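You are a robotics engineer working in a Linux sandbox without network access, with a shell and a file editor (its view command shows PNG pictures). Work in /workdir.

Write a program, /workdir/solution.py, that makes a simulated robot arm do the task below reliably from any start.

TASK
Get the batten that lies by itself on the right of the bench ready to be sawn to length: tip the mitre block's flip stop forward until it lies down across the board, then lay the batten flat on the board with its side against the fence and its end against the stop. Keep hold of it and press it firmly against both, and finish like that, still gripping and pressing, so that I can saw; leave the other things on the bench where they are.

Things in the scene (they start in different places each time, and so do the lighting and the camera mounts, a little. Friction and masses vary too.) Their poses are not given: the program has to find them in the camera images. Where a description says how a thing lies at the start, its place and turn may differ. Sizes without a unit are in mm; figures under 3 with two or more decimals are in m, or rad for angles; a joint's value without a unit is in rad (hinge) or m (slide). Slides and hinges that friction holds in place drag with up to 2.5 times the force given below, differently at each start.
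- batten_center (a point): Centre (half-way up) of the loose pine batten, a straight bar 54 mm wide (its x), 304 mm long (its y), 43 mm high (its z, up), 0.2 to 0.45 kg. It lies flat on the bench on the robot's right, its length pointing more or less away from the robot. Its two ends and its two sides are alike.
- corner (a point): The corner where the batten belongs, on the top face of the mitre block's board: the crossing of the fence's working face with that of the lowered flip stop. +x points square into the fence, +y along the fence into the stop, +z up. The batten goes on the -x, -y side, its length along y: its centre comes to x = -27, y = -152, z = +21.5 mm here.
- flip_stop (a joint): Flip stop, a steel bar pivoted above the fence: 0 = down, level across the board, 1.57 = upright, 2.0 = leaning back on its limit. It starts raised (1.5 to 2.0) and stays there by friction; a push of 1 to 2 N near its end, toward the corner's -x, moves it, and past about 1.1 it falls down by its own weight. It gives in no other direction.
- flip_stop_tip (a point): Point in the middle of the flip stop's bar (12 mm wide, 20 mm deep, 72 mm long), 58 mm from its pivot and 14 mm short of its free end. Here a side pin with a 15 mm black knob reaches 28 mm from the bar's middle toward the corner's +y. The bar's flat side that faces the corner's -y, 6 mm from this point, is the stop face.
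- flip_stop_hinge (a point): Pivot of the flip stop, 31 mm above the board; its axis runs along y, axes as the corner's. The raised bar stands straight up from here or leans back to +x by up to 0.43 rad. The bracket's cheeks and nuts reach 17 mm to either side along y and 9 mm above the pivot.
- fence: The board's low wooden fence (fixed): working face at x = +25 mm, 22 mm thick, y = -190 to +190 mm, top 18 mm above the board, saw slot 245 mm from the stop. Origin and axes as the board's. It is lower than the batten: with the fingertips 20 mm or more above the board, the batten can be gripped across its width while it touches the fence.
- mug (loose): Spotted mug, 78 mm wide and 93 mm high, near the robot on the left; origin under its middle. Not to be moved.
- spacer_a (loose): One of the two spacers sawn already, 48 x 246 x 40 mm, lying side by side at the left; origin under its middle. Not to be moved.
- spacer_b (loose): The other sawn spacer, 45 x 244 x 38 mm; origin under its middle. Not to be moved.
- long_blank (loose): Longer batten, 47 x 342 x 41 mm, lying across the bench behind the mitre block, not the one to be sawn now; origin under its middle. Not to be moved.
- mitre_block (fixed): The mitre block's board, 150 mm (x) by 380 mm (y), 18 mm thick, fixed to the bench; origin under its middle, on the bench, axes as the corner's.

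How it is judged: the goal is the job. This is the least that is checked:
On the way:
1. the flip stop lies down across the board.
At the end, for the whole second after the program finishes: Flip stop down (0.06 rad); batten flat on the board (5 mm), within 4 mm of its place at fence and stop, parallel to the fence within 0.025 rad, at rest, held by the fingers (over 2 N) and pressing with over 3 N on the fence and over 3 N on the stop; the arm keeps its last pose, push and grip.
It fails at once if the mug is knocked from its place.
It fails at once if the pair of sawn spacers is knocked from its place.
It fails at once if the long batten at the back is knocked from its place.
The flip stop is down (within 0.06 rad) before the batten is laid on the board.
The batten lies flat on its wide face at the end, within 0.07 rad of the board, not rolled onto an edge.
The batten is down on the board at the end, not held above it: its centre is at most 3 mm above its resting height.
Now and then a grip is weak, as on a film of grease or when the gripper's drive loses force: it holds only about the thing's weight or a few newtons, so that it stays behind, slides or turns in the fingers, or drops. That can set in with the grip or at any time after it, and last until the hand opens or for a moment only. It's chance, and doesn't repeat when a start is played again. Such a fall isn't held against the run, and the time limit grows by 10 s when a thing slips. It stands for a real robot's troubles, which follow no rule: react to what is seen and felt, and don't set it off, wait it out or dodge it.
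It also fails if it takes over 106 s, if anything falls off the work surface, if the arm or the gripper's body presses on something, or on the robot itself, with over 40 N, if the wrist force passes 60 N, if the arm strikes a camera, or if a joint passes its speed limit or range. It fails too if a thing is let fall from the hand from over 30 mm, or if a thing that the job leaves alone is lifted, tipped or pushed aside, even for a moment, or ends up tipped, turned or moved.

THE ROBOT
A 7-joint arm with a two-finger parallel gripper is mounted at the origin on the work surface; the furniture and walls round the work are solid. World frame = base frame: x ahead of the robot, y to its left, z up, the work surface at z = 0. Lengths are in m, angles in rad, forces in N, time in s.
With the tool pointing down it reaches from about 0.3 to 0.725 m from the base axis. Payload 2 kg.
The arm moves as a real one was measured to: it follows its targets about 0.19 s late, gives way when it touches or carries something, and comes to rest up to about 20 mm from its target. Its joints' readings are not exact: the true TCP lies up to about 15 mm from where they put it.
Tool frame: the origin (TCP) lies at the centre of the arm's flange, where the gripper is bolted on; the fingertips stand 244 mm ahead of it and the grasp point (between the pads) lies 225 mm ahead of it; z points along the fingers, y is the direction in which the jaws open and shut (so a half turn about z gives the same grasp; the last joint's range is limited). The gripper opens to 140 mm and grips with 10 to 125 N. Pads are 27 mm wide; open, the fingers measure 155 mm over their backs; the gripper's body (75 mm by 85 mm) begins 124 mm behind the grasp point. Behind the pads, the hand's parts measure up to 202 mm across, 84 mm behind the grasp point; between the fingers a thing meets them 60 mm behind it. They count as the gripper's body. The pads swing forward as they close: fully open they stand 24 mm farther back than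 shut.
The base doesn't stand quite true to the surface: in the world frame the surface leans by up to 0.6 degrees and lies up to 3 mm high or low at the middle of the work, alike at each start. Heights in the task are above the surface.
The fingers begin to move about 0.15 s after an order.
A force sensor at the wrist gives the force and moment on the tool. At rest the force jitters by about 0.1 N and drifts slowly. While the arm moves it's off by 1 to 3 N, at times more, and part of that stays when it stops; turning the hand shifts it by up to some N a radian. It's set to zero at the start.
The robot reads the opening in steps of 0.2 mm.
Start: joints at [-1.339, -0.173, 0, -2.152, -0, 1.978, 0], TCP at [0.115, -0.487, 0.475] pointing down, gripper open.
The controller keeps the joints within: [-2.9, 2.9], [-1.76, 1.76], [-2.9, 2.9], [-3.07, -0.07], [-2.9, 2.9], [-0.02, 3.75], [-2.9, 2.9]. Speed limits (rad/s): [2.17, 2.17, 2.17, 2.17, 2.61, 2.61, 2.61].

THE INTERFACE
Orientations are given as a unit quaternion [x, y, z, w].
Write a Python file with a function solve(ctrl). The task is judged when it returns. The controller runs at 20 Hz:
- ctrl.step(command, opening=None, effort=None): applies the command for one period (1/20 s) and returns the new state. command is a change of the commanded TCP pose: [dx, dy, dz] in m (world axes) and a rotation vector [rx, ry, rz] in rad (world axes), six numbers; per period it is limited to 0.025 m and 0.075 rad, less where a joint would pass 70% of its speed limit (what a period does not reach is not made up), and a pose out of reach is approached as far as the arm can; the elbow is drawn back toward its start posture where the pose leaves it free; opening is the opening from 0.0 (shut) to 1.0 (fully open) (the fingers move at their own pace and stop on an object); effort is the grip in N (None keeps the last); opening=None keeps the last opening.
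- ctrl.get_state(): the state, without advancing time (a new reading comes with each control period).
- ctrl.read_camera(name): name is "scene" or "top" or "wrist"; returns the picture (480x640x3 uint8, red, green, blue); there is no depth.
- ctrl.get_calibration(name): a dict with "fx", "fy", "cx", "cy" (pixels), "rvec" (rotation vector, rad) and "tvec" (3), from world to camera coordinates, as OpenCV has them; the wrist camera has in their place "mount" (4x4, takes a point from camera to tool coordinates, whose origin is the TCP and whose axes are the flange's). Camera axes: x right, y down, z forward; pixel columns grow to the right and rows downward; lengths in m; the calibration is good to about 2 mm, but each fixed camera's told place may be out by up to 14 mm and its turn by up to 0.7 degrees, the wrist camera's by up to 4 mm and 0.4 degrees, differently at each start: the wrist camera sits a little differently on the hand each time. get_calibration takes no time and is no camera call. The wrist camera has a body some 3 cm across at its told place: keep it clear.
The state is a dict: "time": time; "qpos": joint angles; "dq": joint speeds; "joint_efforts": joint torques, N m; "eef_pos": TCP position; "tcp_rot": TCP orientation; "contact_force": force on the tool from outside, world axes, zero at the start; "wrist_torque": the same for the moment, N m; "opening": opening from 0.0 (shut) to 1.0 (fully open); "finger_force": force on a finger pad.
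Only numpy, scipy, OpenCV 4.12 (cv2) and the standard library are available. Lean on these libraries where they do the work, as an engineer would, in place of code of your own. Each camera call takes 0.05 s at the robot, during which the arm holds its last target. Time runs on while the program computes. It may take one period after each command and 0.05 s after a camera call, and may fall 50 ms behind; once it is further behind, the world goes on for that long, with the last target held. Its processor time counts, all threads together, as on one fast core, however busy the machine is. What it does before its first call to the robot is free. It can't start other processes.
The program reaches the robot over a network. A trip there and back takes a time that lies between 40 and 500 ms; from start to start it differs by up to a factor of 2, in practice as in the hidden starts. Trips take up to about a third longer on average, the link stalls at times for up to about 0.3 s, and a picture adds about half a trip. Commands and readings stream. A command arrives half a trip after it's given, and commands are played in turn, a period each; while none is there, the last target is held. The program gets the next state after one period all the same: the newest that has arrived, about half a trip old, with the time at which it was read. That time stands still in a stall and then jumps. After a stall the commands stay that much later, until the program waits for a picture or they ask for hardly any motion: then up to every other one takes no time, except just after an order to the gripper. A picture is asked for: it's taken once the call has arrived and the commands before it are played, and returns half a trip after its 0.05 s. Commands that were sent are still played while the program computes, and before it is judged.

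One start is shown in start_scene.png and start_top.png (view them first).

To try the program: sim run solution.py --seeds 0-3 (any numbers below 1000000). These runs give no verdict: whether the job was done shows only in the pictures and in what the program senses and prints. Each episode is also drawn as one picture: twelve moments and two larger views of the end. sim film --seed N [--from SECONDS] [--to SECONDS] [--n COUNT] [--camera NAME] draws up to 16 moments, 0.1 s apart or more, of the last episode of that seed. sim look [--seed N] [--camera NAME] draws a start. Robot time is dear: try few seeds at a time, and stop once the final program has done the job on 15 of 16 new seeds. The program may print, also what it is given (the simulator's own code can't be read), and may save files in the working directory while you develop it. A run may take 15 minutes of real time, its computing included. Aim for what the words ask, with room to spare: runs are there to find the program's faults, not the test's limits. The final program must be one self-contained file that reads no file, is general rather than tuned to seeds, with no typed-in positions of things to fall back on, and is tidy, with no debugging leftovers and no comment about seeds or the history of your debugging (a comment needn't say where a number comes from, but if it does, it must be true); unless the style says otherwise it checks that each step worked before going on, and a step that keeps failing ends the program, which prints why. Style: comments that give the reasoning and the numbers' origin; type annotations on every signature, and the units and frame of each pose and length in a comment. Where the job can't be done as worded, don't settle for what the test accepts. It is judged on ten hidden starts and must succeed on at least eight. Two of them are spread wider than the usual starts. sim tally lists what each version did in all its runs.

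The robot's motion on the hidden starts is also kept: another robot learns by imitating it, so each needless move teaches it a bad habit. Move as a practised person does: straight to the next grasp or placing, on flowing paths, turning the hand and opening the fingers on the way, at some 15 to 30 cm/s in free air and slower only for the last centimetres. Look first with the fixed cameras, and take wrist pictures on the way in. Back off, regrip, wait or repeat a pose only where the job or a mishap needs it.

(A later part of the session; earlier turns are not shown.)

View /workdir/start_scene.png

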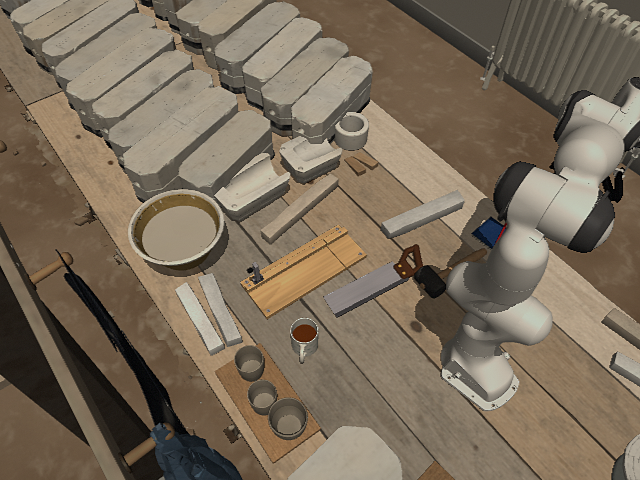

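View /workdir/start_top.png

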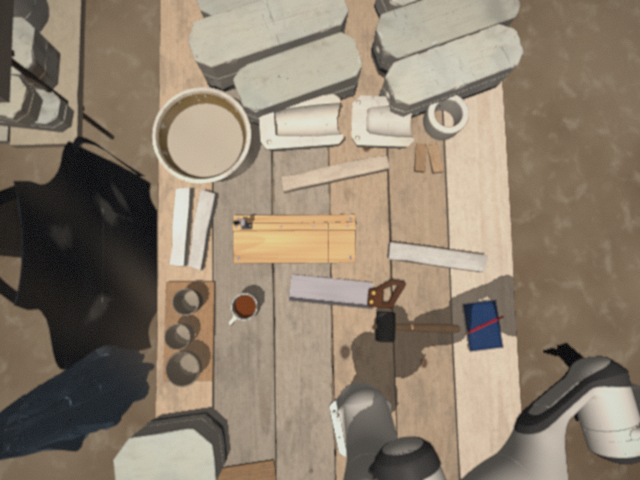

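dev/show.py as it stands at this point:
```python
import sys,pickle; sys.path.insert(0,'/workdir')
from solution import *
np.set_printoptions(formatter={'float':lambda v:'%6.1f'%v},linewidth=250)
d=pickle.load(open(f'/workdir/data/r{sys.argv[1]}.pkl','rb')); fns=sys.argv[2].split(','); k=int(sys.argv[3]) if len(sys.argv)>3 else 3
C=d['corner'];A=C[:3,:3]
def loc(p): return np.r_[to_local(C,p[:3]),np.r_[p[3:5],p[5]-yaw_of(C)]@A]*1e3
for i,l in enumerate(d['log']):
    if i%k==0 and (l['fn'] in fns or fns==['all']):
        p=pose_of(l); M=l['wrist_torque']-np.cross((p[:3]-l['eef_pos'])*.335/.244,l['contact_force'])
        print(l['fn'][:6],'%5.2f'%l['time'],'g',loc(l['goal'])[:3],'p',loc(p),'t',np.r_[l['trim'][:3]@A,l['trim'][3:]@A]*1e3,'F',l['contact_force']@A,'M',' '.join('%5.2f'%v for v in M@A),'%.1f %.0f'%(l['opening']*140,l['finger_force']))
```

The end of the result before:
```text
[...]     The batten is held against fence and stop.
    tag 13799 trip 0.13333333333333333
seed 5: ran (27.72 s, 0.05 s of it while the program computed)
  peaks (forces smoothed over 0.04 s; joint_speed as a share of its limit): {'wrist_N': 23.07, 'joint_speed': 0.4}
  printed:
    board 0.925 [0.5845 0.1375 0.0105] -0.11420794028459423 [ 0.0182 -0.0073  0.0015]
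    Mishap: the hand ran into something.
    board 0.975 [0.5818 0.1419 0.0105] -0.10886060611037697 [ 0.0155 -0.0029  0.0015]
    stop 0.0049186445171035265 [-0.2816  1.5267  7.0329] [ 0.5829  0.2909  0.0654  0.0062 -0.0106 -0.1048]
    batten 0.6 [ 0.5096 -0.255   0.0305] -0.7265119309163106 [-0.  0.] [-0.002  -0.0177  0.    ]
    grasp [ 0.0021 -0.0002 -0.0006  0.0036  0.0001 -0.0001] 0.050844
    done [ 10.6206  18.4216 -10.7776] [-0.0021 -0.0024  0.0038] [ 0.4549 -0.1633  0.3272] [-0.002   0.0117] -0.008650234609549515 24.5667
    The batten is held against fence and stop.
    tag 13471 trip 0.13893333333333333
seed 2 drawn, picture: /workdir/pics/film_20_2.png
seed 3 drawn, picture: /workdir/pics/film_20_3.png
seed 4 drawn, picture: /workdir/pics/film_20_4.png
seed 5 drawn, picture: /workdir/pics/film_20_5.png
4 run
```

```bash
cd /workdir; python3 dev/show.py 13471 lower_stop,relax 2 | head -50; python3 dev/show.py 14364 close_fingers,carry,press,solve 3; python3 dev/show.py 13799 grasp,close_fingers 2
```

View /workdir/pics/film_20_2.png

```text
lower_  4.67 g [ -22.1  -67.8  200.2] p [ -18.9  -63.2  196.2    3.8   -5.3   36.3] t [   4.5    7.2    1.6    1.8    4.8  -13.9] F [   0.8    0.1    0.3] M -0.01  0.14 -0.03 140.0 0
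lower_  4.78 g [ -18.0  -65.1  197.5] p [ -18.8  -62.8  196.8    2.9   -5.9   36.8] t [   3.9    6.3    2.3    1.2    5.8  -15.2] F [   0.6   -0.1    0.3] M  0.08  0.06 -0.03 140.0 0
lower_  4.86 g [  -7.8  -58.4  190.8] p [ -18.7  -62.9  197.0    2.1   -6.1   36.7] t [   3.2    5.3    2.9    0.7    6.8  -16.5] F [   0.7    0.1    0.3] M -0.00  0.11 -0.03 140.0 0
lower_  4.97 g [   8.7  -47.5  180.0] p [ -17.4  -64.0  196.9   -1.1   -7.6   34.7] t [   2.5    4.5    3.5    0.5    7.8  -17.8] F [   0.1    0.1   -0.5] M -0.00 -0.07 -0.00 115.6 0
lower_  5.07 g [  28.5  -34.5  166.9] p [ -15.7  -64.5  196.4   -4.0   -9.3   33.1] t [   2.0    4.2    3.9    0.8    8.7  -18.4] F [   0.1    0.0    0.3] M  0.00 -0.03 -0.01 92.6 0
lower_  5.17 g [  48.5  -21.3  153.5] p [ -11.6  -61.5  194.2   -3.0   -9.7   29.5] t [   1.9    4.2    3.9    1.1    9.0  -18.8] F [   0.1   -0.7    1.0] M  0.21  0.00 -0.02 65.7 0
lower_  5.27 g [  65.5  -10.0  140.2] p [  -5.0  -55.2  189.6    1.9   -8.3   24.0] t [   2.1    4.3    3.8    1.3    9.0  -18.9] F [  -0.3   -0.4    0.7] M  0.14 -0.09 -0.02 42.6 0
lower_  5.38 g [  76.6   -2.6  127.4] p [   9.2  -44.8  180.0    6.6  -12.2   17.4] t [   2.3    4.4    3.6    1.4    8.8  -19.0] F [  -0.5   -0.1    0.5] M -0.00 -0.19 -0.01 15.5 0
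lower_  5.47 g [  81.3    0.7  115.1] p [  26.6  -32.7  167.2   13.3  -19.1   11.5] t [   2.6    4.6    3.4    1.6    8.5  -19.0] F [   0.8   -0.2   -0.0] M  0.05  0.18 -0.02 0.0 0
lower_  5.58 g [  81.9    1.4  103.0] p [  43.8  -20.5  151.4   20.5  -24.0    6.0] t [   3.0    4.7    3.2    1.7    8.1  -19.1] F [   1.9    0.2    0.1] M -0.04  0.49 -0.01 0.0 0
lower_  5.67 g [  81.1    1.4   91.5] p [  57.5  -10.3  134.3   26.6  -25.7    1.6] t [   3.5    5.0    2.9    1.8    7.3  -19.3] F [   1.6   -0.3   -0.3] M  0.14  0.34 -0.02 0.0 0
lower_  5.78 g [  78.1    1.4   82.2] p [  66.5   -3.7  117.6   29.7  -25.8   -1.1] t [   4.2    5.2    2.7    1.9    6.1  -19.5] F [   1.3    0.7    0.4] M -0.21  0.28 -0.01 0.0 0
lower_  5.88 g [  71.5    1.4   76.6] p [  71.6   -0.7  103.0   28.5  -26.8   -2.1] t [   4.9    5.4    2.6    2.0    4.3  -19.6] F [   0.7   -0.1    0.4] M  0.08  0.11  0.00 0.0 0
lower_  5.96 g [  61.6    1.5   74.4] p [  73.8   -0.1   92.9   25.5  -28.3   -2.3] t [   5.4    5.5    2.6    2.2    2.4  -19.8] F [   0.5    0.2    0.1] M -0.03  0.09 -0.02 0.0 0
lower_  6.08 g [  49.9    1.6   74.1] p [  75.9    0.4   82.8   20.5  -31.1   -1.9] t [   5.8    5.6    2.6    2.6    0.4  -20.0] F [   1.3   -0.6    0.0] M  0.18  0.31 -0.02 0.0 0
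lower_  6.17 g [  37.9    1.6   74.1] p [  75.3    1.2   76.9   16.2  -32.8   -1.2] t [   5.8    5.7    2.5    3.4   -1.4  -20.3] F [   0.8   -1.1    0.2] M  0.28  0.18  0.01 0.0 0
lower_  6.28 g [  25.9    1.7   74.1] p [  71.3    4.3   71.8   15.7  -29.7   -0.6] t [   5.5    5.7    2.5    4.1   -2.7  -20.6] F [   1.0    0.1   -0.4] M -0.04  0.18 -0.00 0.0 0
lower_  6.38 g [  14.0    1.7   73.9] p [  64.0    7.6   67.8   15.0  -23.8    0.1] t [   4.8    5.5    2.7    4.5   -3.6  -20.9] F [   1.2   -0.0   -0.3] M  0.02  0.24 -0.01 0.0 0
lower_  6.47 g [   2.4    1.8   72.6] p [  54.0   10.1   66.2   12.6  -17.0    0.7] t [   4.0    5.1    3.1    4.7   -4.3  -21.2] F [   1.4   -0.3   -0.5] M  0.14  0.31 -0.00 0.0 0
lower_  6.58 g [  -8.6    1.9   69.3] p [  42.5   11.5   66.8    9.1  -10.2    1.1] t [   3.2    4.6    3.5    4.8   -4.9  -21.5] F [   1.2   -0.4   -0.2] M  0.18  0.29  0.01 0.0 0
lower_  6.67 g [ -18.5    1.9   63.9] p [  30.3   12.0   68.2    4.9   -3.6    1.2] t [   2.3    4.1    3.9    4.9   -5.4  -21.9] F [   1.5   -0.1    0.7] M  0.08  0.34 -0.01 0.0 0
lower_  6.78 g [ -26.4    2.0   57.7] p [  18.9   11.9   69.1    1.1   -0.5    1.4] t [   1.4    3.6    4.1    5.0   -5.9  -22.2] F [   1.2   -0.3    1.4] M  0.14 -0.07 -0.00 -0.0 1
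lower_  6.86 g [ -31.6    2.0   51.8] p [  11.2   11.9   69.1    0.1   -2.1    1.2] t [   0.5    3.0    4.3    5.1   -6.2  -22.6] F [   2.0    0.8    0.9] M -0.11  0.13  0.01 -0.0 1
lower_  6.97 g [ -34.1    2.0   46.5] p [  -1.1   11.8   65.9   -0.4   -1.0    0.7] t [  -0.6    2.4    4.3    5.2   -6.1  -23.0] F [   1.7    0.9    0.3] M -0.01  0.09 -0.00 -0.0 0
lower_  7.08 g [ -35.3    2.0   41.6] p [ -11.8   11.1   59.9   -2.1    1.2    0.6] t [  -1.8    1.7    4.1    5.2   -6.1  -23.4] F [   0.7    0.2    0.5] M  0.11 -0.09 -0.01 -0.0 0
lower_  7.17 g [ -36.1    2.0   37.2] p [ -21.3    9.3   52.8   -5.5    4.7    0.2] t [  -2.9    1.0    4.0    5.5   -6.3  -23.9] F [  -0.2    0.3    0.6] M  0.01 -0.24 -0.02 -0.0 0
lower_  7.28 g [ -36.7    2.0   34.1] p [ -28.3    7.0   46.1   -8.4    7.9   -0.5] t [  -3.9    0.3    3.9    6.1   -6.9  -24.4] F [   0.3   -0.7    0.6] M  0.29  0.02 -0.03 -0.0 0
lower_  7.38 g [ -36.9    2.0   32.5] p [ -32.0    5.2   40.6   -8.9    7.6   -1.5] t [  -4.5   -0.2    3.9    7.1   -7.8  -25.0] F [  -1.1   -1.5   22.0] M  0.13  0.46  0.09 0.0 14
relax  7.47 g [ -40.9    2.0   36.6] p [ -33.2    4.3   40.8   -7.0    3.9   -4.1] t [   0.0    0.0    0.0    0.0    0.0    0.0] F [   0.6   -0.2    8.0] M  0.03  0.20  0.00 -0.0 4
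relax  7.58 g [ -38.9    2.7   37.5] p [ -33.3    4.3   40.8   -3.7   -1.8   -6.4] t [   0.0    0.0    0.0    0.0    0.0    0.0] F [   0.9    0.8    5.4] M  0.01  0.13 -0.01 -0.0 3
relax  7.67 g [ -35.9    3.8   38.8] p [ -33.4    4.3   40.8   -1.3   -6.1   -8.3] t [   0.0    0.0    0.0    0.0    0.0    0.0] F [   1.3    0.8    4.5] M  0.11  0.08 -0.02 0.0 2
relax  7.77 g [ -33.3    4.7   40.0] p [ -33.4    4.3   40.8   -1.2   -7.5   -9.6] t [   0.0    0.0    0.0    0.0    0.0    0.0] F [   1.5    1.0    4.8] M  0.07  0.13 -0.02 0.0 2
relax  7.88 g [ -32.1    5.1   40.5] p [ -33.4    4.3   40.9   -2.5   -8.4   -9.9] t [   0.0    0.0    0.0    0.0    0.0    0.0] F [   1.2    1.1    4.7] M  0.14  0.10 -0.02 0.0 2
lower_  9.65 g [ -22.6  -68.1  200.5] p [ -16.7  -69.5  199.0  -12.9   -1.3   22.0] t [  -1.2    0.5    3.1    4.5   15.2   10.4] F [   0.9   -0.2    0.5] M  0.16  0.16 -0.02 140.0 0
lower_  9.75 g [ -20.8  -66.8  199.3] p [ -16.8  -69.4  199.0  -12.6   -1.0   22.5] t [  -2.2    0.7    3.4    6.7   15.4   11.6] F [   0.6   -0.2    0.0] M  0.14  0.05 -0.03 140.0 0
lower_  9.85 g [ -14.0  -61.9  194.7] p [ -16.8  -69.4  199.0  -12.5   -0.9   22.6] t [  -3.2    0.9    3.7    8.9   15.6   12.7] F [   0.7   -0.0    0.3] M  0.10  0.09 -0.02 140.0 0
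lower_  9.95 g [  -0.9  -52.3  185.7] p [ -17.0  -69.1  199.0  -11.4   -0.3   23.1] t [  -4.2    1.1    3.9   11.0   15.7   13.7] F [   0.9   -0.0   -0.2] M  0.10  0.15 -0.03 130.2 0
lower_ 10.05 g [  17.0  -39.2  173.5] p [ -17.3  -68.5  198.9   -9.6    0.6   23.2] t [  -5.0    1.3    4.2   12.6   15.7   14.5] F [   0.8   -0.1    0.0] M  0.09  0.13 -0.02 105.1 0
lower_ 10.15 g [  36.6  -24.9  160.0] p [ -17.9  -67.7  197.6   -8.5    3.6   22.8] t [  -5.2    1.5    4.1   13.5   15.5   14.9] F [   0.5   -0.5    0.4] M  0.16  0.08 -0.03 80.3 0
lower_ 10.24 g [  54.8  -11.6  146.6] p [ -15.8  -64.5  193.5   -6.7    4.9   24.5] t [  -5.0    1.7    4.0   13.9   15.1   15.0] F [  -0.7   -1.3    0.4] M  0.37 -0.22 -0.02 57.2 0
lower_ 10.35 g [  68.6   -1.5  133.5] p [  -4.9  -54.8  184.8    0.1   -3.0   29.6] t [  -4.7    2.0    3.8   14.1   14.7   15.0] F [  -0.9   -0.2    1.1] M  0.06 -0.32 -0.02 30.1 0
lower_ 10.45 g [  75.9    4.0  120.9] p [  10.5  -42.0  172.6    8.3  -11.8   35.4] t [  -4.3    2.2    3.7   14.3   14.4   14.7] F [  -0.6    0.4    0.8] M -0.10 -0.23 -0.00 5.2 0
lower_ 10.54 g [  78.0    5.8  108.8] p [  26.2  -29.3  158.9   15.6  -18.3   40.1] t [  -3.9    2.5    3.5   14.4   14.1   14.3] F [   0.8   -0.2    0.6] M  0.08  0.18 -0.02 0.0 0
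lower_ 10.65 g [  77.7    6.0   96.9] p [  43.0  -16.0  141.0   22.4  -23.2   41.2] t [  -3.4    2.8    3.3   14.6   13.5   13.6] F [   0.9    0.9   -0.2] M -0.24  0.15 -0.01 0.0 0
lower_ 10.74 g [  75.9    6.0   86.3] p [  53.6   -7.9  125.9   25.7  -25.2   40.4] t [  -2.6    3.2    3.1   14.7   12.6   12.4] F [   1.3    1.2    0.1] M -0.32  0.28 -0.01 0.0 0
lower_ 10.85 g [  71.1    6.0   78.8] p [  61.2   -2.6  109.5   27.1  -25.8   39.4] t [  -1.7    3.7    2.9   14.9   11.2   10.7] F [   1.2    0.2    0.2] M -0.05  0.25 -0.01 0.0 0
lower_ 10.94 g [  62.7    6.0   75.1] p [  64.2   -0.5   97.7   27.1  -25.7   38.7] t [  -0.8    4.1    2.9   15.0    9.5    8.5] F [   1.1   -0.1   -0.2] M  0.06  0.24 -0.01 0.0 0
lower_ 11.05 g [  51.6    6.0   74.1] p [  65.7    0.9   86.8   26.6  -25.1   37.4] t [  -0.1    4.5    2.8   15.2    7.7    6.2] F [   1.1   -0.0    0.2] M -0.01  0.24 -0.02 0.0 0
lower_ 11.15 g [  39.7    6.0   74.1] p [  65.8    2.6   80.0   26.1  -24.5   35.8] t [   0.6    4.9    2.8   15.3    5.5    3.4] F [   1.3   -0.0   -0.4] M  0.00  0.28  0.00 0.0 0
lower_ 11.24 g [  27.7    6.0   74.1] p [  63.6    4.4   75.7   25.1  -23.0   34.1] t [   0.9    5.1    2.7   15.3    3.6    0.7] F [   1.4   -0.2    0.1] M  0.04  0.33 -0.02 0.0 0
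close_ 13.25 g [  61.5 -541.5   -1.4] p [  57.6 -543.4    6.0   -1.9   26.5  275.9] t [   1.8    1.8    0.8   20.3   -0.9   10.2] F [  -0.3    0.2    0.3] M -0.03 -0.20  0.01 140.0 0
close_ 13.40 g [  61.5 -541.5   -1.4] p [  58.2 -543.3    1.6   -1.0   24.4  275.8] t [   2.4    2.1    0.2   20.6   -5.6   10.6] F [   0.0   -0.6    0.1] M  0.23 -0.08 -0.00 140.0 0
close_ 13.56 g [  61.5 -541.5   -1.4] p [  59.1 -542.8    0.1    0.6   20.6  275.7] t [   3.0    2.4   -0.3   20.7  -10.2   11.0] F [  -0.3   -0.3    0.1] M  0.15 -0.19 -0.00 140.0 0
close_ 13.71 g [  61.5 -541.5   -1.4] p [  60.3 -542.3   -0.4    1.9   15.9  275.8] t [   3.4    2.7   -0.6   20.5  -14.0   11.3] F [  -0.0   -0.3   -0.3] M  0.13 -0.11  0.00 105.1 0
close_ 13.85 g [  61.5 -541.5   -1.4] p [  61.2 -541.9   -1.1    3.0   11.5  275.9] t [   3.6    2.8   -0.7   20.0  -16.9   11.7] F [   0.3   -0.6   -0.2] M  0.21  0.02  0.01 69.8 0
carry 14.00 g [  61.5 -541.5   -1.4] p [  63.4 -541.5   -0.3    4.0    3.7  276.7] t [   3.5    2.9   -0.8   19.4  -18.7   12.0] F [   0.6   -0.3   -3.0] M  0.16 -0.09 -0.02 51.3 64
carry 14.14 g [  61.5 -541.5    1.3] p [  63.3 -541.3   -0.8    5.4    3.2  276.3] t [   3.1    2.9   -1.0   18.5  -19.4   12.2] F [  -1.0   -0.3    5.1] M  0.01  0.23  0.09 51.3 65
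carry 14.30 g [  61.5 -541.5   11.8] p [  63.4 -541.2   -0.8    6.9    2.9  276.0] t [   2.8    2.8   -1.1   17.3  -20.0   12.5] F [  -1.2   -0.2    5.2] M -0.05  0.27  0.07 51.3 65
carry 14.44 g [  61.5 -541.5   28.6] p [  63.5 -541.2   -0.8    8.2    2.3  275.4] t [   2.4    2.8   -1.3   15.8  -20.5   12.9] F [  -1.3   -0.5    4.5] M -0.08  0.22  0.05 51.3 65
carry 14.60 g [  61.0 -540.0   45.9] p [  63.6 -541.2   -0.6    9.3    1.7  274.9] t [   2.0    2.8   -1.1   14.3  -20.9   13.3] F [  -0.2   -0.6   -0.7] M -0.13  0.01  0.02 51.3 64
carry 14.73 g [  56.9 -527.4   58.1] p [  64.2 -540.5    0.3   10.3   -0.1  275.5] t [   1.8    2.7   -0.3   13.3  -21.0   13.6] F [  -0.2   -0.1   -4.3] M  0.06 -0.08 -0.00 51.3 64
carry 14.91 g [  46.9 -496.8   62.1] p [  68.6 -539.0   10.4   10.7  -14.1  277.9] t [   1.5    2.6    1.1   12.5  -20.8   13.7] F [  -0.1   -0.3   -4.5] M  0.05 -0.16  0.00 51.3 64
carry 15.05 g [  34.0 -457.5   62.1] p [  69.3 -536.0   26.3   13.6  -20.4  282.2] t [   1.0    2.4    2.7   11.7  -19.6   13.6] F [  -0.0   -0.8   -3.6] M  0.10 -0.04 -0.00 51.3 64
carry 15.21 g [  21.0 -417.6   61.8] p [  67.9 -523.8   43.7   18.9  -25.4  283.8] t [   0.5    2.4    3.9   11.0  -18.5   12.9] F [   0.9   -1.2   -3.1] M  0.09  0.16  0.03 51.3 64
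carry 15.34 g [   7.9 -377.7   61.4] p [  61.0 -499.0   50.5   21.5  -24.7  265.8] t [   0.1    2.6    4.3   10.5  -17.9   12.3] F [   0.7   -1.8   -2.2] M  0.26  0.09  0.02 51.3 64
carry 15.50 g [  -5.2 -337.8   61.1] p [  45.2 -453.4   51.7   24.4  -11.3  238.5] t [  -0.2    2.8    4.4   10.2  -17.6   11.8] F [  -0.4   -0.3   -3.7] M  0.04 -0.22  0.01 51.3 64
carry 15.64 g [ -18.2 -297.9   60.8] p [  28.6 -410.2   51.9   25.0    1.2  211.7] t [  -0.4    2.9    4.6    9.8  -17.5   11.2] F [   0.2   -0.2   -3.0] M  0.07 -0.02  0.01 51.3 64
carry 15.80 g [ -31.3 -258.0   60.5] p [  10.2 -366.3   52.7   23.5   11.2  178.7] t [  -0.5    3.0    4.7    9.4  -17.5   10.5] F [   0.1    0.6   -2.7] M -0.20 -0.06  0.01 51.3 64
carry 15.95 g [ -43.1 -219.9   59.5] p [  -6.2 -327.4   53.5   20.8   17.2  146.0] t [  -0.6    3.0    4.8    9.1  -17.7    9.9] F [   1.2   -0.5   -3.1] M  0.14  0.28  0.02 51.3 64
carry 16.11 g [ -48.4 -191.4   54.6] p [ -22.3 -286.2   53.9   17.7   19.5  111.6] t [  -0.6    3.1    5.0    8.8  -18.0    9.3] F [  -1.1   -0.7   -3.6] M  0.23 -0.49 -0.01 51.3 64
carry 16.25 g [ -46.4 -176.1   45.5] p [ -36.1 -249.1   53.9   14.9   20.1   81.4] t [  -0.6    3.1    5.1    8.5  -18.3    8.8] F [   0.1   -0.4   -3.4] M  0.18 -0.12 -0.00 51.3 64
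carry 16.40 g [ -43.5 -169.7   36.6] p [ -50.3 -213.1   54.3   11.6   17.2   53.8] t [  -0.6    3.2    5.2    8.3  -18.7    8.0] F [   0.5    0.4   -3.8] M  0.05  0.09 -0.00 51.3 64
carry 16.54 g [ -42.1 -167.7   29.3] p [ -59.9 -188.9   53.5    8.4   10.5   37.6] t [  -0.4    3.3    5.2    7.9  -19.2    6.8] F [  -0.8    0.4   -2.5] M  0.15 -0.28 -0.00 51.3 64
carry 16.68 g [ -41.3 -166.9   24.6] p [ -62.9 -176.9   47.4    6.1    5.9   30.1] t [   0.6    3.5    5.0    7.4  -19.7    4.5] F [  -1.1    0.1   -3.5] M  0.14 -0.38 -0.00 51.3 64
carry 16.79 g [ -41.0 -166.6   23.1] p [ -61.6 -173.0   40.3    5.6    6.3   27.1] t [   2.6    3.9    4.6    6.8  -20.4    1.4] F [  -0.3   -0.5   -3.6] M  0.26 -0.21  0.01 51.3 64
press 17.00 g [ -41.0 -166.6   23.0] p [ -57.5 -170.4   27.2    5.7    9.5   22.6] t [   3.7    4.2    3.9    6.4  -21.0   -0.2] F [   0.4   -0.6   -4.3] M  0.26 -0.00  0.00 51.3 64
press 17.16 g [ -41.0 -166.6   23.0] p [ -55.3 -169.7   21.7    5.3   11.3   20.3] t [   6.9    4.9    1.9    5.3  -23.0   -4.5] F [  -0.5   -0.4   -3.8] M  0.20 -0.31 -0.00 51.3 64
press 17.31 g [ -41.0 -166.6   23.0] p [ -53.4 -168.8   20.9    5.8   10.2   18.7] t [   9.6    5.4    0.0    4.2  -25.3   -8.5] F [  -0.3   -0.3   -3.1] M  0.23 -0.19  0.02 51.3 64
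press 17.46 g [ -41.0 -166.6   23.0] p [ -51.8 -168.2   21.1    5.6    8.4   16.8] t [  12.0    5.8   -1.8    3.1  -27.2  -12.1] F [  -0.3   -0.4   -3.7] M  0.20 -0.20  0.01 51.3 64
press 17.60 g [ -41.0 -166.6   23.0] p [ -49.9 -167.6   20.6    5.5    6.5   13.9] t [  14.1    6.1   -3.6    2.0  -28.7  -15.3] F [  -0.2   -0.6   -2.2] M  0.41 -0.08  0.05 51.3 64
press 17.74 g [ -41.0 -166.6   23.0] p [ -46.9 -166.5   20.1    6.1    3.2   10.8] t [  15.6    6.2   -5.2    0.8  -29.8  -17.9] F [  -0.5   -0.9   -1.8] M  0.59 -0.15  0.07 51.3 64
press 17.89 g [ -41.0 -166.6   23.0] p [ -43.8 -165.4   19.5    6.7   -0.1    7.7] t [  16.6    6.1   -6.5   -0.4  -30.2  -19.8] F [  -0.9   -0.6   -1.0] M  0.59 -0.23  0.09 51.3 64
press 18.04 g [ -41.0 -166.6   23.0] p [ -41.3 -164.5   19.0    7.1   -2.4    4.9] t [  20.1    5.8   -7.7   -1.8  -30.0  -21.1] F [  -0.9   -1.2    0.3] M  0.90 -0.04  0.13 51.3 64
press 18.20 g [ -41.0 -166.6   23.0] p [ -39.2 -163.8   18.7    7.0   -4.1    2.7] t [  25.1    5.3   -8.6   -3.1  -29.4  -22.0] F [  -0.9   -0.7    1.6] M  0.82  0.08  0.14 51.3 64
press 18.35 g [ -41.0 -166.6   23.0] p [ -37.6 -163.3   18.7    6.6   -5.7    0.6] t [  30.0    4.7   -9.1   -4.3  -28.5  -22.3] F [  -0.9   -0.6    2.2] M  0.83  0.17  0.15 51.3 65
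press 18.50 g [ -41.0 -166.6   23.0] p [ -36.0 -162.9   18.7    6.3   -7.2   -0.8] t [  34.8    4.0   -9.6   -5.3  -27.2  -22.4] F [  -1.8    0.1    2.3] M  0.69 -0.01  0.14 51.3 65
press 18.65 g [ -41.0 -166.6   23.0] p [ -34.4 -162.7   18.7    5.8   -7.9   -1.5] t [  38.7    5.8   -9.7   -4.3  -26.9  -22.1] F [  -6.4   -1.6    7.1] M  0.86  0.36  0.46 51.3 65
press 18.80 g [ -41.0 -166.6   23.0] p [ -34.3 -162.8   18.7    4.2   -6.7   -1.2] t [  40.8   12.5   -9.1   -4.7  -28.3  -21.8] F [  -7.6   -1.1    7.1] M  0.93  0.34  0.45 51.3 65
press 18.95 g [ -41.0 -166.6   23.0] p [ -34.0 -162.9   18.7    0.7   -1.5   -1.4] t [  42.2   19.3   -8.4   -4.5  -29.2  -21.5] F [ -10.3   -0.6    8.1] M  0.80  0.03  0.50 51.3 65
press 18.97 g [ -41.0 -166.6   23.0] p [ -34.0 -162.9   18.7    0.2   -0.8   -1.4] t [  42.4   23.8   -7.7   -3.9  -29.4  -21.3] F [ -10.6   -0.8    8.2] M  0.81 -0.17  0.48 51.3 65
press 19.25 g [ -41.0 -166.6   23.0] p [ -33.8 -162.9   19.0   -7.0    9.4   -0.8] t [  42.1   28.3   -7.1    1.0  -29.8  -21.0] F [ -12.2   -4.5    9.0] M  1.07 -0.30  0.45 51.3 65
press 19.40 g [ -41.0 -166.6   23.0] p [ -33.7 -162.7   19.2  -11.6   15.5   -0.1] t [  41.7   35.0   -5.9    9.4  -31.5  -20.7] F [ -12.2   -6.6    9.1] M  1.27 -0.15  0.42 51.3 65
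press 19.52 g [ -41.0 -166.6   23.0] p [ -33.7 -161.0   19.3  -14.1   19.0    2.7] t [  41.3   41.8   -4.8   19.0  -34.4  -20.6] F [ -12.3   -6.3    8.8] M  1.15 -0.13  0.23 51.3 65
press 19.71 g [ -41.0 -166.6   23.0] p [ -33.7 -157.7   19.4  -15.1   20.0    3.7] t [  40.7   48.5   -3.7   29.3  -37.4  -20.9] F [ -12.6   -7.1    8.9] M  1.37 -0.16  0.13 51.3 65
press 19.86 g [ -41.0 -166.6   23.0] p [ -33.9 -153.8   19.4  -14.3   18.9    4.1] t [  40.2   55.3   -2.7   40.0  -40.7  -21.4] F [ -11.9   -6.5    7.1] M  1.28 -0.22  0.06 51.3 65
press 19.98 g [ -41.0 -166.6   23.0] p [ -33.9 -150.6   19.5  -12.4   19.0    3.4] t [  40.1   61.0   -1.8   50.0  -44.4  -21.9] F [ -12.8   -7.4    7.7] M  1.18  0.06  0.19 51.3 65
press 20.16 g [ -41.0 -166.6   23.0] p [ -34.0 -150.4   19.5  -12.1   19.2    3.1] t [  39.8   66.9   -0.9   60.2  -47.7  -22.2] F [ -11.2  -10.6    8.0] M  0.99 -0.14  0.25 51.3 65
press 20.30 g [ -41.0 -166.6   23.0] p [ -34.0 -150.3   19.5  -11.7   19.4    2.4] t [  39.8   71.3   -0.0   69.5  -51.6  -22.5] F [ -10.8  -12.6    7.9] M  1.01 -0.22  0.41 51.3 65
press 20.44 g [ -41.0 -166.6   23.0] p [ -34.0 -150.2   19.5  -11.1   19.6    1.4] t [  40.1   74.8    0.8   78.1  -55.9  -22.5] F [ -10.3  -14.1    7.8] M  0.96 -0.21  0.58 51.3 65
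press 20.60 g [ -41.0 -166.6   23.0] p [ -34.1 -150.1   19.6  -10.6   19.9    0.5] t [  40.7   77.4    1.6   86.1  -60.6  -22.4] F [  -9.8  -15.9    7.7] M  0.95 -0.20  0.75 51.3 65
press 20.76 g [ -41.0 -166.6   23.0] p [ -34.0 -149.9   19.6   -9.9   20.0   -0.7] t [  41.4   79.0    2.5   93.5  -65.6  -21.9] F [ -10.3  -17.8    8.9] M  0.91 -0.24  0.95 51.3 65
press 20.90 g [ -41.0 -166.6   23.0] p [ -34.0 -149.8   19.6   -8.6   20.5   -0.9] t [  41.7   79.4    3.7  100.1  -70.0  -20.9] F [ -11.1  -19.7   10.5] M  0.96 -0.29  0.96 51.3 65
press 21.06 g [ -41.0 -166.6   23.0] p [ -33.9 -149.7   19.6   -5.6   21.9   -0.9] t [  41.6   79.1    5.3  105.8  -74.2  -19.6] F [ -11.8  -20.2   11.1] M  0.61 -0.26  0.93 51.3 66
press 21.18 g [ -41.0 -166.6   23.0] p [ -33.9 -149.6   19.7   -2.9   23.1   -0.8] t [  41.2   78.5    6.9  110.9  -78.1  -18.0] F [ -12.6  -21.0   11.3] M  0.53 -0.35  0.89 51.3 66
press 21.36 g [ -41.0 -166.6   23.0] p [ -33.8 -149.5   19.8    1.1   25.0   -0.6] t [  40.5   77.5    8.5  115.1  -81.8  -16.0] F [ -13.2  -21.6   11.2] M  0.39 -0.34  0.81 51.3 66
press 21.51 g [ -41.0 -166.6   23.0] p [ -33.8 -149.4   19.8    5.8   25.0   -0.3] t [  39.6   76.2   10.1  118.3  -85.6  -13.8] F [ -12.8  -21.4   10.5] M  0.17 -0.23  0.72 51.3 65
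press 21.65 g [ -41.0 -166.6   23.0] p [ -33.8 -149.3   19.8   11.2   22.7   -0.1] t [  38.9   75.1   11.5  120.7  -89.6  -11.3] F [ -12.3  -21.1   10.0] M  0.05 -0.13  0.63 51.3 65
solve 21.79 g [ -41.0 -166.6   23.0] p [ -33.9 -149.3   19.7   16.3   19.4    0.1] t [  38.8   74.8   12.0  121.2  -90.8  -10.4] F [ -11.7  -20.3    9.2] M -0.24 -0.08  0.55 51.3 65
solve 21.96 g [ -41.0 -166.6   23.0] p [ -33.9 -149.0   19.6   22.1   14.2    2.3] t [  38.8   74.8   12.0  121.2  -90.8  -10.4] F [ -10.9  -19.6    7.5] M -0.09  0.08  0.68 51.3 65
solve 22.09 g [ -41.0 -166.6   23.0] p [ -34.0 -148.9   19.5   26.3    9.8    5.1] t [  38.8   74.8   12.0  121.2  -90.8  -10.4] F [ -10.2  -19.6    7.0] M -0.30  0.13  0.46 51.3 65
solve 22.25 g [ -41.0 -166.6   23.0] p [ -34.0 -148.8   19.4   29.9    5.6    6.3] t [  38.8   74.8   12.0  121.2  -90.8  -10.4] F [ -10.4  -18.7    6.7] M -0.51  0.01  0.47 51.3 65
solve 22.41 g [ -41.0 -166.6   23.0] p [ -34.0 -148.8   19.4   30.9    4.4    6.3] t [  38.8   74.8   12.0  121.2  -90.8  -10.4] F [ -10.3  -18.8    6.7] M -0.51  0.02  0.48 51.3 65
solve 22.56 g [ -41.0 -166.6   23.0] p [ -34.0 -148.7   19.4   31.0    4.3    6.3] t [  38.8   74.8   12.0  121.2  -90.8  -10.4] F [ -10.4  -18.6    6.7] M -0.58  0.01  0.49 51.3 65
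solve 22.71 g [ -41.0 -166.6   23.0] p [ -34.0 -148.8   19.4   31.0    4.3    6.3] t [  38.8   74.8   12.0  121.2  -90.8  -10.4] F [ -10.5  -18.7    6.8] M -0.57 -0.02  0.47 51.3 65
grasp 10.98 g [  68.0 -479.6  208.7] p [  61.6 -491.7  204.8  -16.5   -0.8  222.3] t [  -2.5   -5.8    0.8   13.5   10.3    4.9] F [   0.4    1.0    0.2] M -0.23  0.06 -0.01 140.0 0
grasp 11.08 g [  68.3 -481.3  203.5] p [  62.3 -491.3  205.0  -16.6   -0.7  223.2] t [  -1.3   -3.3    1.8   16.8   10.5    8.0] F [   0.2    0.7    0.4] M -0.14 -0.03 -0.00 140.0 0
grasp 11.19 g [  69.1 -485.6  190.2] p [  62.6 -491.0  205.2  -15.8   -0.2  224.1] t [  -0.2   -1.0    2.7   20.1   10.6   11.0] F [  -0.0    0.2    0.1] M -0.02 -0.05 -0.00 140.0 0
grasp 11.29 g [  70.3 -492.5  168.8] p [  63.4 -489.8  205.1  -13.3   -0.5  225.6] t [   0.7    1.0    3.3   22.7   10.6   13.4] F [  -0.2    0.6    0.6] M -0.13 -0.12 -0.00 140.0 0
grasp 11.38 g [  71.8 -500.8  143.1] p [  63.5 -488.6  202.9  -10.1    2.4  226.1] t [   1.1    1.8    3.4   23.9   10.6   14.4] F [  -0.9    1.3    1.3] M -0.32 -0.34 -0.00 140.0 0
grasp 11.48 g [  73.4 -509.2  116.7] p [  62.5 -488.8  195.8   -6.0   12.2  223.9] t [   1.3    2.0    3.1   24.3   10.5   14.6] F [  -0.1    1.7    0.5] M -0.42 -0.04 -0.00 140.0 0
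grasp 11.58 g [  74.7 -516.7   91.9] p [  65.0 -492.5  181.6   -3.1   16.9  217.7] t [   1.5    2.0    2.7   24.4   10.2   14.5] F [  -0.0    1.0    1.5] M -0.22 -0.09  0.01 140.0 0
grasp 11.69 g [  75.7 -521.9   71.1] p [  68.8 -500.4  156.5   -1.9   18.8  207.2] t [   1.6    1.9    2.2   24.5    9.9   14.4] F [   0.2    1.0    1.3] M -0.25 -0.04 -0.00 140.0 0
grasp 11.78 g [  76.2 -524.4   54.8] p [  70.8 -508.6  130.3   -1.6   22.0  196.5] t [   1.6    1.8    1.8   24.5    9.5   14.3] F [   0.6    0.4    0.4] M -0.09  0.08 -0.00 140.0 0
grasp 11.88 g [  76.3 -525.1   41.9] p [  71.9 -517.5  101.4   -1.5   26.1  185.1] t [   1.7    1.8    1.3   24.5    9.1   14.0] F [  -1.1   -0.3    0.7] M  0.09 -0.49 -0.01 140.0 0
grasp 11.97 g [  76.3 -525.1   31.1] p [  72.2 -523.5   79.9   -1.6   29.1  177.5] t [   1.8    1.7    0.8   24.6    8.3   13.8] F [   0.1    0.1    0.2] M -0.03 -0.08 -0.00 140.0 0
grasp 12.09 g [  76.3 -525.1   22.4] p [  72.4 -528.5   55.1   -1.6   31.7  170.5] t [   1.9    1.8    0.3   24.6    7.1   13.6] F [   0.5   -0.1   -0.4] M  0.01  0.05 -0.01 140.0 0
grasp 12.18 g [  76.3 -525.1   16.0] p [  72.9 -529.4   42.6   -1.6   31.3  169.1] t [   2.2    2.0   -0.1   24.7    5.3   13.4] F [   0.2    0.6   -0.0] M -0.19 -0.05 -0.01 140.0 0
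grasp 12.28 g [  76.3 -525.1   11.6] p [  73.5 -528.9   32.3   -1.3   29.5  169.9] t [   2.4    2.3   -0.6   24.9    3.0   13.3] F [   0.2    0.3   -0.0] M -0.08 -0.06 -0.00 140.0 0
grasp 12.38 g [  76.3 -525.1    8.9] p [  73.9 -527.9   24.0   -0.9   27.4  171.1] t [   2.7    2.7   -1.1   25.0    0.1   13.0] F [   0.2    0.3    1.0] M -0.03 -0.05 -0.00 140.0 0
grasp 12.47 g [  76.3 -525.1    7.8] p [  74.2 -527.3   18.2   -0.4   25.6  171.8] t [   3.0    3.0   -1.7   25.1   -3.3   12.5] F [   0.0    0.5    0.0] M -0.11 -0.10 -0.00 140.0 0
grasp 12.58 g [  76.3 -525.1    7.6] p [  74.5 -526.7   11.8    0.5   22.9  172.2] t [   3.3    3.3   -2.4   25.1   -7.3   11.7] F [   0.1    0.6   -0.2] M -0.16 -0.08 -0.00 140.0 0
close_ 12.67 g [  76.3 -525.1    7.6] p [  74.8 -526.4    8.6    1.1   20.5  172.2] t [   3.6    3.6   -2.6   25.0  -11.4   10.8] F [   0.2    0.8    0.2] M -0.20 -0.03 -0.00 140.0 0
close_ 12.78 g [  76.3 -525.1    7.6] p [  75.4 -526.1    5.9    2.0   16.9  172.2] t [   3.8    3.8   -2.6   24.7  -15.2    9.9] F [   0.2    0.3    0.1] M -0.07 -0.02 -0.00 140.0 0
close_ 12.88 g [  76.3 -525.1    7.6] p [  76.1 -525.7    4.6    2.8   12.5  172.2] t [   4.0    4.0   -2.1   24.3  -18.3    8.9] F [   0.0    0.6    0.1] M -0.16 -0.06 -0.01 140.0 0
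close_ 12.98 g [  76.3 -525.1    7.6] p [  77.1 -525.5    3.9    3.4    8.1  172.2] t [   4.0    4.1   -1.5   23.7  -20.6    7.9] F [   0.2    0.4    0.3] M -0.12 -0.03 -0.00 130.2 0
close_ 13.08 g [  76.3 -525.1    7.6] p [  78.0 -525.2    3.2    3.9    4.2  172.3] t [   3.7    4.2   -0.7   23.0  -22.0    7.0] F [  -0.2    0.7    0.0] M -0.20 -0.14  0.00 105.1 0
close_ 13.18 g [  76.3 -525.1    7.6] p [  78.7 -525.0    2.7    4.5    1.1  172.3] t [   3.4    4.2    0.2   22.1  -22.7    6.0] F [   0.2    0.6    0.2] M -0.15 -0.01  0.00 80.3 0
close_ 13.28 g [  76.3 -525.1    7.6] p [  78.7 -524.8    2.3    5.1   -0.1  172.0] t [   2.9    4.2    1.2   21.2  -22.8    5.0] F [  -0.9    0.4    0.8] M -0.31 -0.15  0.04 55.2 0
```

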